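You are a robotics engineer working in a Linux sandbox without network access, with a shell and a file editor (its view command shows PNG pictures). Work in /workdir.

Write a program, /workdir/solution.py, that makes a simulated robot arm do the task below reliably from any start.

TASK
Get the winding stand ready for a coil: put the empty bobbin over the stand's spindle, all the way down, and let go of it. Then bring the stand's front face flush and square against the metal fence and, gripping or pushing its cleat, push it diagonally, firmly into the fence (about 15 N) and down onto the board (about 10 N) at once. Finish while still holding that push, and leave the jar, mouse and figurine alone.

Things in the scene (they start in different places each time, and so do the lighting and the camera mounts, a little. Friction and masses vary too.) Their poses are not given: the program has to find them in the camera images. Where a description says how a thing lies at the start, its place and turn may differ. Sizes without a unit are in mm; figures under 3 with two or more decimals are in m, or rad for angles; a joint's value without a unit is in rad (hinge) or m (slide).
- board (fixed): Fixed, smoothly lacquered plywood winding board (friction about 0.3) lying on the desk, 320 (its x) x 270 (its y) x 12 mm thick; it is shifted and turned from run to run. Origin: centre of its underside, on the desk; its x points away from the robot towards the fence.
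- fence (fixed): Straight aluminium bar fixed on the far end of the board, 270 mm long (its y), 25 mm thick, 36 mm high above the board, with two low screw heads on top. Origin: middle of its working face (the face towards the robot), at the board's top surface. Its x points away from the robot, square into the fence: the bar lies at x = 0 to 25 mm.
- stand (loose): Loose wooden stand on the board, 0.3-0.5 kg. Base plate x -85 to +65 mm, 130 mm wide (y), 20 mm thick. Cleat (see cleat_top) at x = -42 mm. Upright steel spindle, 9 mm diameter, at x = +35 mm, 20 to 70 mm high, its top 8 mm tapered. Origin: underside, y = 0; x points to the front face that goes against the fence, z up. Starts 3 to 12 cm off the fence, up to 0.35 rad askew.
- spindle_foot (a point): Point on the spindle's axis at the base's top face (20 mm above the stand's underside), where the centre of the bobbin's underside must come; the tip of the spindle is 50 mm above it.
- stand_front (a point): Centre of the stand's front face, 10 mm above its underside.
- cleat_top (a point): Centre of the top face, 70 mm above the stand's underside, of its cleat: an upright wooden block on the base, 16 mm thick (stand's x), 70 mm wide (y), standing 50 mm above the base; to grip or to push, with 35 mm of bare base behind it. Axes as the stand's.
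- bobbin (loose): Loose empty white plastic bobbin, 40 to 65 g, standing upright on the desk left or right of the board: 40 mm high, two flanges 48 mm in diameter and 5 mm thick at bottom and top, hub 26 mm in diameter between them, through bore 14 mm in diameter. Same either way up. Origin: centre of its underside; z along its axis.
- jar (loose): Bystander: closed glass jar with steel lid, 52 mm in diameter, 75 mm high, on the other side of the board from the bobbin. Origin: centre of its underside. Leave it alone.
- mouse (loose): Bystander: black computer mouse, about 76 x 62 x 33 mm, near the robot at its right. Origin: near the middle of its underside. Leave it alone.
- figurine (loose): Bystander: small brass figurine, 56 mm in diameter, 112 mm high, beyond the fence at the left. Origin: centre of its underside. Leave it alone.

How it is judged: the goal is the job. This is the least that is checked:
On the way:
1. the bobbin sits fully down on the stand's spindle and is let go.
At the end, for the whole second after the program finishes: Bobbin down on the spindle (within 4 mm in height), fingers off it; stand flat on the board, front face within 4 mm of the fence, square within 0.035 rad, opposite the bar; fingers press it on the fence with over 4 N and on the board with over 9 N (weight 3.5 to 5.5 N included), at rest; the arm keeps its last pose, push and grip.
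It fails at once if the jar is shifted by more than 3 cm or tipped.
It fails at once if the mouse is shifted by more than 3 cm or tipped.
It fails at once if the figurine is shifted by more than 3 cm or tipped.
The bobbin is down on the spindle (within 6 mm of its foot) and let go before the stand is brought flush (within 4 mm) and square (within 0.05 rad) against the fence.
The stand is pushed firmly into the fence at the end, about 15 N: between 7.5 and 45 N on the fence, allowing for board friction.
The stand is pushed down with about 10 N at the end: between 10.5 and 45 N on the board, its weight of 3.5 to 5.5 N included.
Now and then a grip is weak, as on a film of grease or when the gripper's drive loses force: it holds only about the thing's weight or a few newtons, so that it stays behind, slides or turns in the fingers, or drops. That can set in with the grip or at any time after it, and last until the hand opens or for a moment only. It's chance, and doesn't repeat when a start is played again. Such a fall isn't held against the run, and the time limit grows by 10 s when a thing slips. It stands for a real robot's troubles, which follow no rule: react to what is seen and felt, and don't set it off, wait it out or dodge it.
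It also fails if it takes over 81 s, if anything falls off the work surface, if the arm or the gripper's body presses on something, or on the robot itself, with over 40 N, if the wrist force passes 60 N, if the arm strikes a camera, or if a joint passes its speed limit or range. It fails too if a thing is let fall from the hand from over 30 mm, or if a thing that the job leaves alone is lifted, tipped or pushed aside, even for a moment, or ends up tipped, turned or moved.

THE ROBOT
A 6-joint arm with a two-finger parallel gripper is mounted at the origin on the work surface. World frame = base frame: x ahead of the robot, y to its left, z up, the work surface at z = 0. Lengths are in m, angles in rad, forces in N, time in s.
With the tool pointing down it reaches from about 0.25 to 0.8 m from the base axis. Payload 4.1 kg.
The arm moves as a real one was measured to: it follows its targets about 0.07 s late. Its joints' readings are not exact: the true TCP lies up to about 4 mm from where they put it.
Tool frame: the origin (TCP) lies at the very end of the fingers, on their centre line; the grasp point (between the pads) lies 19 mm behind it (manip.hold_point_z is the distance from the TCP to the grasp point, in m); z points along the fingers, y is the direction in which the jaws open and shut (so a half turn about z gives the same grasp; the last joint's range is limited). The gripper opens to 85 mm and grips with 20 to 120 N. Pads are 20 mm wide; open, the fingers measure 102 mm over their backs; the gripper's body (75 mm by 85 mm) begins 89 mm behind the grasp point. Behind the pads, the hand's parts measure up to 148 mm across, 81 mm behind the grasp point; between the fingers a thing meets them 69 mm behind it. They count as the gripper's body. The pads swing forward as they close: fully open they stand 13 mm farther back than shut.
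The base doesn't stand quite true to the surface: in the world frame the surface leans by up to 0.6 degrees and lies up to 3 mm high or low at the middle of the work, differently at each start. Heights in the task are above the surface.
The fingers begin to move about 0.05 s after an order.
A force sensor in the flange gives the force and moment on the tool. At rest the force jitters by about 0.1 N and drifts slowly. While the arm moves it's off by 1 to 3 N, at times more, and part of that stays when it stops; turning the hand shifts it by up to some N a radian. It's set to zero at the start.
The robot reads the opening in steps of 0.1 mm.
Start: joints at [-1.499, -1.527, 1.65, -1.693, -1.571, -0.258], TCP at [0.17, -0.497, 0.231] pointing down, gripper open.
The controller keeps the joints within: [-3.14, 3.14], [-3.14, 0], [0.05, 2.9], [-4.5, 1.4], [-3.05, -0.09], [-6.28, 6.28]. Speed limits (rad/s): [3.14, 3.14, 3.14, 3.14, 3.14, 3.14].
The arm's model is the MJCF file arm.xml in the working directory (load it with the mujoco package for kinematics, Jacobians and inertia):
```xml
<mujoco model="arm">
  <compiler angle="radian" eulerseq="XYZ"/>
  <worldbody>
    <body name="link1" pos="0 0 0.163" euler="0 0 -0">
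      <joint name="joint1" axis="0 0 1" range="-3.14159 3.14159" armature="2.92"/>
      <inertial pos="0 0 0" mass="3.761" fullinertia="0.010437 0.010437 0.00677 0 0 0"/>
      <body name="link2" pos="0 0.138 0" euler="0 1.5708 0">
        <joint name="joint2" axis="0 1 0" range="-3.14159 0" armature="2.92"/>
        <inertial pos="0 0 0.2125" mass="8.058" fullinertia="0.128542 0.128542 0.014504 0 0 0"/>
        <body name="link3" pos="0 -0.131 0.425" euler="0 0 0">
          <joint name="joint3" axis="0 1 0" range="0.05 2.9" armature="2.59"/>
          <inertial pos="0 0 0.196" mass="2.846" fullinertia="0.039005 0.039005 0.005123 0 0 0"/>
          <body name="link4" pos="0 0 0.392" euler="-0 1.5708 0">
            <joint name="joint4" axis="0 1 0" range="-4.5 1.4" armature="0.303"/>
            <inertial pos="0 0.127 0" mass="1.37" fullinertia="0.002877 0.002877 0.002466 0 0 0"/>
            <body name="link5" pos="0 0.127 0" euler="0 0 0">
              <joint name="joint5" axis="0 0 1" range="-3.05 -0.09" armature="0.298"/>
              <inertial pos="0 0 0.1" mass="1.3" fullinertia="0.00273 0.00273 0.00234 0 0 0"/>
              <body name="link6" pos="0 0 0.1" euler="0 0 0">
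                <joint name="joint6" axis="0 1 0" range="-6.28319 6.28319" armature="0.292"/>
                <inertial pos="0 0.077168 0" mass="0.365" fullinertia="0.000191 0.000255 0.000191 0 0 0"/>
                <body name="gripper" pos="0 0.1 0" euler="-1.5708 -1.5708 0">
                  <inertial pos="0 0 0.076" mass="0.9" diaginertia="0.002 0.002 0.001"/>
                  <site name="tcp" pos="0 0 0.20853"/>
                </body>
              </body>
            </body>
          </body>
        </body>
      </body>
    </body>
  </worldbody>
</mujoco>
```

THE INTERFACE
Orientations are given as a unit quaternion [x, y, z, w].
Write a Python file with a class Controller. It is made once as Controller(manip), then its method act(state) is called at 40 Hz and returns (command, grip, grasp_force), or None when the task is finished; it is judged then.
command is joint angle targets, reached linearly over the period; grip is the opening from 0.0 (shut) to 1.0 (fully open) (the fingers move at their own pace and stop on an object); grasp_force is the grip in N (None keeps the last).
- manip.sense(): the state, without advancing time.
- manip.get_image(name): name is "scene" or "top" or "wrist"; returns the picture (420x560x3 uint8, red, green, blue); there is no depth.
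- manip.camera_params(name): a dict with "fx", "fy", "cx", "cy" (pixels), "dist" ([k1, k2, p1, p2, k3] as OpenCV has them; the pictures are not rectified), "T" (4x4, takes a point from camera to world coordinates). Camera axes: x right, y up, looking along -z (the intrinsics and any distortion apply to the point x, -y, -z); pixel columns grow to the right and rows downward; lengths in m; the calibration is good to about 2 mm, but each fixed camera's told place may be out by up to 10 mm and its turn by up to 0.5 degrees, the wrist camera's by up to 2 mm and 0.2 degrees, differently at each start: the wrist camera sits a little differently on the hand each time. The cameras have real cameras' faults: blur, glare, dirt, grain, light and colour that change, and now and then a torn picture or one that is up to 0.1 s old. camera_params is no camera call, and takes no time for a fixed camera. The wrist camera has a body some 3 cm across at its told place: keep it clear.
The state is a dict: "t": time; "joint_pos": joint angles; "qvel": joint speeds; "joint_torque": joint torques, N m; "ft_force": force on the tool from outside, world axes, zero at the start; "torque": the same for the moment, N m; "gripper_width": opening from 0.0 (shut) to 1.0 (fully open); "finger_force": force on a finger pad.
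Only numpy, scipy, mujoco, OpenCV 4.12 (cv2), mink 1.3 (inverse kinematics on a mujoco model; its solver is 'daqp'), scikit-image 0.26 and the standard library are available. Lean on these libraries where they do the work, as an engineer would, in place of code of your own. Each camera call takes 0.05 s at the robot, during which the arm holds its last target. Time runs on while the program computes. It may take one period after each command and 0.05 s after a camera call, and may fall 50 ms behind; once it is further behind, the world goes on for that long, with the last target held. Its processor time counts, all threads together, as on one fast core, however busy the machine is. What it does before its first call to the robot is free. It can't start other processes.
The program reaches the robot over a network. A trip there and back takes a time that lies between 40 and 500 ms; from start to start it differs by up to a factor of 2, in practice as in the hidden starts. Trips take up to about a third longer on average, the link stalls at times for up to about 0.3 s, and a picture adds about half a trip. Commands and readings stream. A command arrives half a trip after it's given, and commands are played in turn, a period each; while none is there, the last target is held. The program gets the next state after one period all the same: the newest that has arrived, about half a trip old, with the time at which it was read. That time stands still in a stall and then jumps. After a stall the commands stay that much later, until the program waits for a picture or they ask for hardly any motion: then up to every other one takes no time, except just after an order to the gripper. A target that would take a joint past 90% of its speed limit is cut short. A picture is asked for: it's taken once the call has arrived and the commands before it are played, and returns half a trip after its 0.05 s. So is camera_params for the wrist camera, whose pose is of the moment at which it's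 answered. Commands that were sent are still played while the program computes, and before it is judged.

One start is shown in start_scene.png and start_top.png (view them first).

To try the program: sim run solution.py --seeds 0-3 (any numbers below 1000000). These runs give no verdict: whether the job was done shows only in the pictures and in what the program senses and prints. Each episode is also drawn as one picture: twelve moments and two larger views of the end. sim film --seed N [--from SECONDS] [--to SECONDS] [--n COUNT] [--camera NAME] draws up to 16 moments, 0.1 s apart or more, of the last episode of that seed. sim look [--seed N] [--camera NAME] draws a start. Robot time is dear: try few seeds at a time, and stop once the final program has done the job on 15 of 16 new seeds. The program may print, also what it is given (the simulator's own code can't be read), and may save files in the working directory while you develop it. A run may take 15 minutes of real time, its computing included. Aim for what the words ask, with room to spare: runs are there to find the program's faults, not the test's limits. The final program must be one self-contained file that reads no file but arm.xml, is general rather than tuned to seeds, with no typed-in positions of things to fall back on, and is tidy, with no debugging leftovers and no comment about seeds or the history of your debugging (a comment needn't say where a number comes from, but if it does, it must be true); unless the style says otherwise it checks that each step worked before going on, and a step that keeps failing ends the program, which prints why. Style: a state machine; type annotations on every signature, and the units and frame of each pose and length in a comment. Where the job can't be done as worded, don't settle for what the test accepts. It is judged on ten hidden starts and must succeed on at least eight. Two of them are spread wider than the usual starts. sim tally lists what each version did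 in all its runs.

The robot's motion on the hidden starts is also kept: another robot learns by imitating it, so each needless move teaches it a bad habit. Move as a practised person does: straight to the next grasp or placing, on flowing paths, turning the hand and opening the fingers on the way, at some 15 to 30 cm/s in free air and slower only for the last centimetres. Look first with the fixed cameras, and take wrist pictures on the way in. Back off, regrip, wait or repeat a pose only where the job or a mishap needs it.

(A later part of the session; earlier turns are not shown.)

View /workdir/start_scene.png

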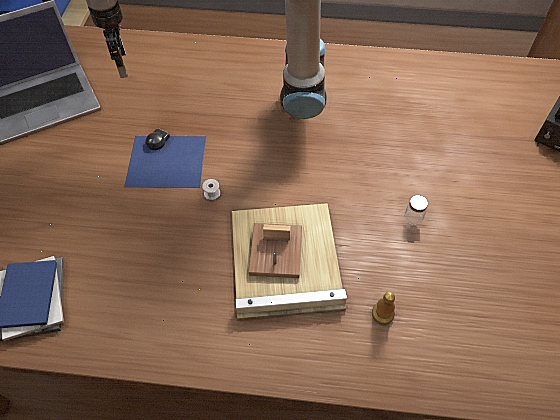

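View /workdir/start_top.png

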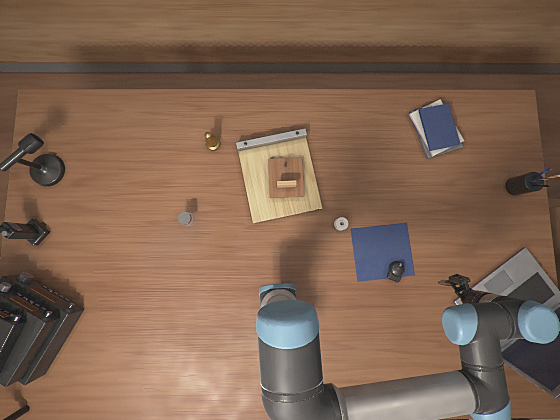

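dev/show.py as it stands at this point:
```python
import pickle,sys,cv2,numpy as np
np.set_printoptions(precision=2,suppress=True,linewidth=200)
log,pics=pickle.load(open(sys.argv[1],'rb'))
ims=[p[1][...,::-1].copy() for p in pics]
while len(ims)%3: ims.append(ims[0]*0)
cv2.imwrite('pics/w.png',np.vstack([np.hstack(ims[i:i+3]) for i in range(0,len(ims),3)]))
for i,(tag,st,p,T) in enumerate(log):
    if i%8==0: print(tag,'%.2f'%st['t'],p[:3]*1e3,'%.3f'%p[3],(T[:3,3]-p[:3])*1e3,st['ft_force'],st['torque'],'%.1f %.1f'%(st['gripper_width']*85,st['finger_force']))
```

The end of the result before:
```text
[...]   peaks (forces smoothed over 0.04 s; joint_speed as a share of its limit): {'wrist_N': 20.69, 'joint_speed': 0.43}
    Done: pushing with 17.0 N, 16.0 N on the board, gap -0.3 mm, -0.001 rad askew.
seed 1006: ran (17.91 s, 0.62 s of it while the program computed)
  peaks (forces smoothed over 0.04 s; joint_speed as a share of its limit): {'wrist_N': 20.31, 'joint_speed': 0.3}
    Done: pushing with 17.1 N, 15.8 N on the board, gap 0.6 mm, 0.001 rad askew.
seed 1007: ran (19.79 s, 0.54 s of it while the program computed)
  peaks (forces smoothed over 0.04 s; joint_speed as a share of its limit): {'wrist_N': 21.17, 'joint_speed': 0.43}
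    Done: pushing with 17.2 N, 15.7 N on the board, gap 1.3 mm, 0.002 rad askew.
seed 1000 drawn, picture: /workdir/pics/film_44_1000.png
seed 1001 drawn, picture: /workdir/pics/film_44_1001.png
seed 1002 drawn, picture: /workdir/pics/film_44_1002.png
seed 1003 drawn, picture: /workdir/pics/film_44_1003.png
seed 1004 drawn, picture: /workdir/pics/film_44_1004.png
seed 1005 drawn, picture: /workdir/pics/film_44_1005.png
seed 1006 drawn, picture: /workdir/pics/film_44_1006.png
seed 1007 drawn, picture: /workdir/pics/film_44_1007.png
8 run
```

```bash
cd /workdir; sim run solution.py --seeds 1008-1015 | grep -v "printed\|drawn"; python -c "
import cv2,numpy as np,glob
ims=[]
for s in range(1000,1016):
  m=cv2.imread(glob.glob(f'pics/film_*_{s}.png')[0]); a=cv2.resize(m[675:,:600],(400,300)); b=cv2.resize(m[450:675,900:1200][60:200,40:240],(400,280)); v=np.vstack([a,b[:200]]); cv2.putText(v,str(s),(300,25),0,.8,(0,255,255),2); ims.append(a); cv2.putText(a,str(s),(300,25),0,.8,(0,255,255),2)
cv2.imwrite('pics/w.png',np.vstack([np.hstack(ims[i:i+4]) for i in range(0,16,4)]))
"; sim tally
```

View /workdir/pics/w.png

```text
seed 1008: ran (20.19 s, 0.57 s of it while the program computed)
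  peaks (forces smoothed over 0.04 s; joint_speed as a share of its limit): {'wrist_N': 20.81, 'joint_speed': 0.43}
    Done: pushing with 17.2 N, 15.7 N on the board, gap 1.1 mm, 0.000 rad askew.
seed 1009: ran (21.81 s, 0.63 s of it while the program computed)
  peaks (forces smoothed over 0.04 s; joint_speed as a share of its limit): {'wrist_N': 20.65, 'joint_speed': 0.42}
    Done: pushing with 17.1 N, 16.0 N on the board, gap 0.2 mm, 0.001 rad askew.
seed 1010: ran (18.76 s, 0.58 s of it while the program computed)
  peaks (forces smoothed over 0.04 s; joint_speed as a share of its limit): {'wrist_N': 20.99, 'joint_speed': 0.31}
    Done: pushing with 17.0 N, 15.9 N on the board, gap 1.1 mm, 0.004 rad askew.
seed 1011: ran (21.95 s, 0.61 s of it while the program computed)
  peaks (forces smoothed over 0.04 s; joint_speed as a share of its limit): {'wrist_N': 21.07, 'joint_speed': 0.42}
    Done: pushing with 17.4 N, 15.6 N on the board, gap 0.5 mm, 0.002 rad askew.
seed 1012: ran (20.21 s, 0.57 s of it while the program computed)
  peaks (forces smoothed over 0.04 s; joint_speed as a share of its limit): {'wrist_N': 19.93, 'joint_speed': 0.43}
    Done: pushing with 17.3 N, 16.1 N on the board, gap 0.0 mm, -0.009 rad askew.
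seed 1013: ran (22.73 s, 0.57 s of it while the program computed)
  peaks (forces smoothed over 0.04 s; joint_speed as a share of its limit): {'wrist_N': 20.91, 'joint_speed': 0.43}
    The fence can't be made out now: going by its last sighting and by feel.
    Done: pushing with 17.5 N, 15.8 N on the board, gap -1.0 mm, -0.004 rad askew.
seed 1014: ran (22.75 s, 0.6 s of it while the program computed)
  peaks (forces smoothed over 0.04 s; joint_speed as a share of its limit): {'wrist_N': 21.3, 'joint_speed': 0.42}
    5.4 s, CARRY_BOBBIN: the bobbin slipped out.
    Done: pushing with 17.2 N, 15.5 N on the board, gap -0.3 mm, -0.001 rad askew.
seed 1015: ran (22.44 s, 0.58 s of it while the program computed)
  peaks (forces smoothed over 0.04 s; joint_speed as a share of its limit): {'wrist_N': 20.61, 'joint_speed': 0.42}
    Done: pushing with 17.1 N, 15.6 N on the board, gap -0.7 mm, 0.006 rad askew.
8 run
versions 1-3: 9 runs
version 4, dev/run.py: 2 runs, on seeds 1-2; peak wrist force 26 N, highest fall 0 mm, largest shift of a thing to be left alone 0 mm
version 5, dev/run.py: 6 runs, on seeds 3-8; peak wrist force 30 N, highest fall 0 mm, largest shift of a thing to be left alone 0 mm
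version 6, dev/run.py: 1 runs, on seeds 9; peak wrist force 22 N, highest fall 0 mm, largest shift of a thing to be left alone 0 mm
version 7, dev/run.py: 2 runs, on seeds 10-11; peak wrist force 24 N, highest fall 87 mm, largest shift of a thing to be left alone 0 mm
version 8, dev/run.py: 1 runs, on seeds 12; peak wrist force 63 N, highest fall 2 mm, largest shift of a thing to be left alone 0 mm
version 9, dev/run.py: 1 runs, on seeds 12; peak wrist force 21 N, highest fall 1 mm, largest shift of a thing to be left alone 0 mm
version 10, dev/run.py: 1 runs, on seeds 13; peak wrist force 33 N, highest fall 0 mm, largest shift of a thing to be left alone 0 mm
version 11, dev/run.py: 2 runs, on seeds 14-15; peak wrist force 21 N, highest fall 89 mm, largest shift of a thing to be left alone 0 mm
version 12, dev/run.py: 6 runs, on seeds 16-21; peak wrist force 30 N, highest fall 0 mm, largest shift of a thing to be left alone 0 mm
version 13, dev/run.py: 4 runs, on seeds 18,21,31,37; peak wrist force 36 N, highest fall 0 mm, largest shift of a thing to be left alone 0 mm
version 14, dev/run.py: 1 runs, on seeds 13; peak wrist force 22 N, highest fall 0 mm, largest shift of a thing to be left alone 0 mm
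version 15, solution.py as it stands: 16 runs, on seeds 1000-1015; peak wrist force 22 N, highest fall 0 mm, largest shift of a thing to be left alone 0 mm
```

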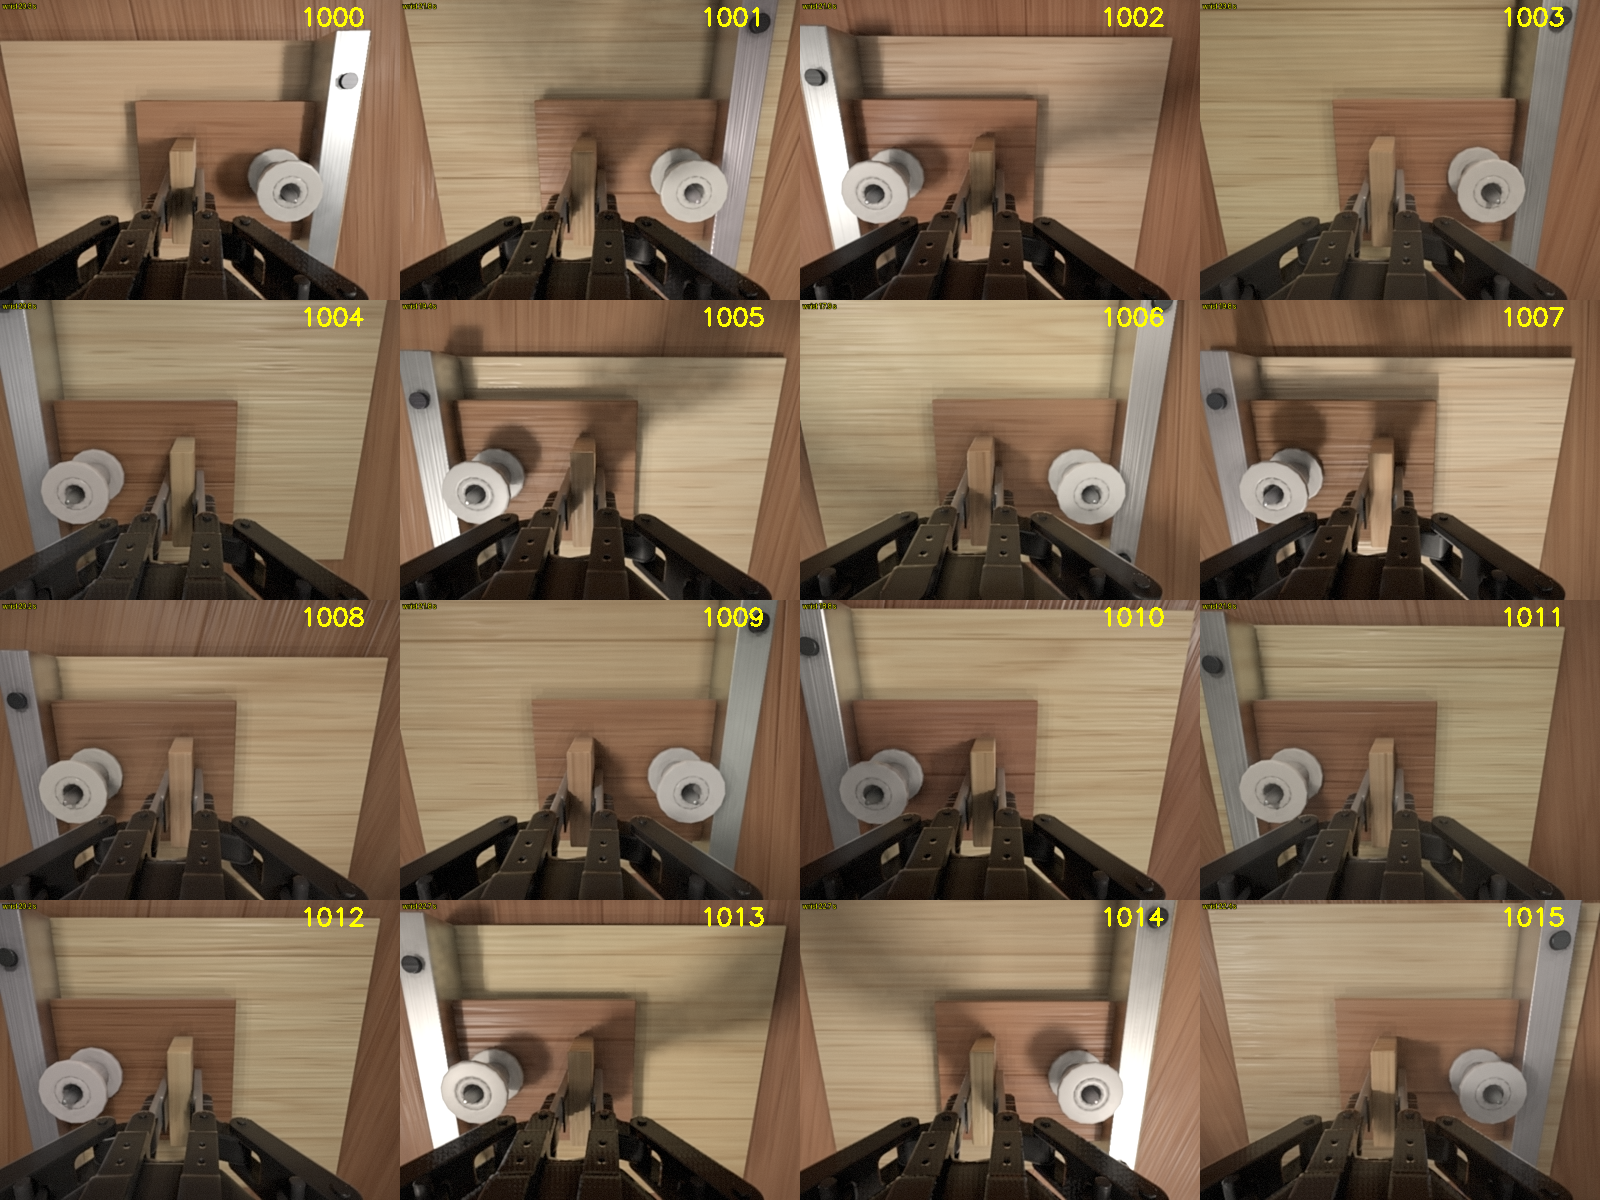

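```bash
cd /workdir; f=$(sim film --seed 1014 --from 4.6 --to 9.1 --n 16 --camera wrist | awk '{print $2}'); cp $f pics/w.png; rm -rf __pycache__ dev/__pycache__; wc -l solution.py; grep -n -i "seed\|debug\|pickle" solution.py
```

View /workdir/pics/w.png

```text
1259 solution.py
```

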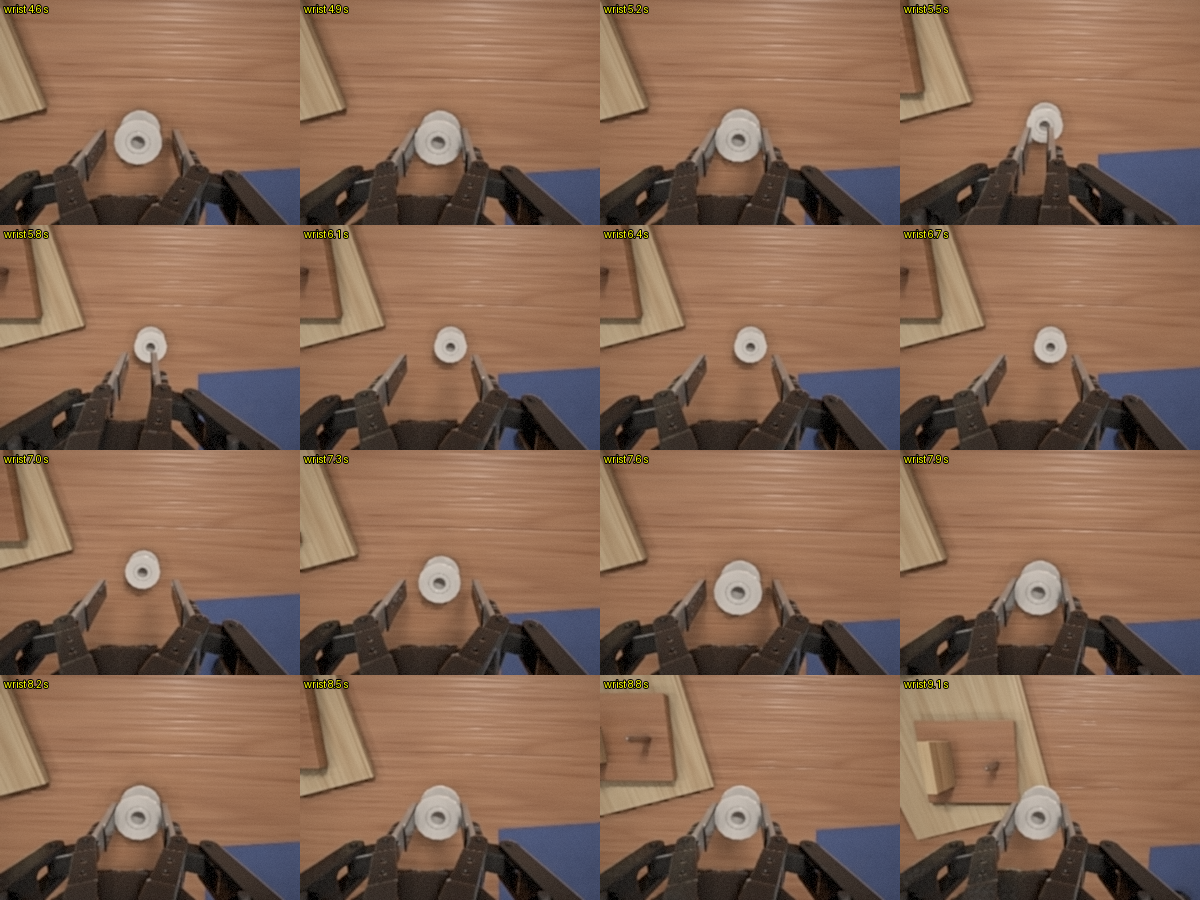

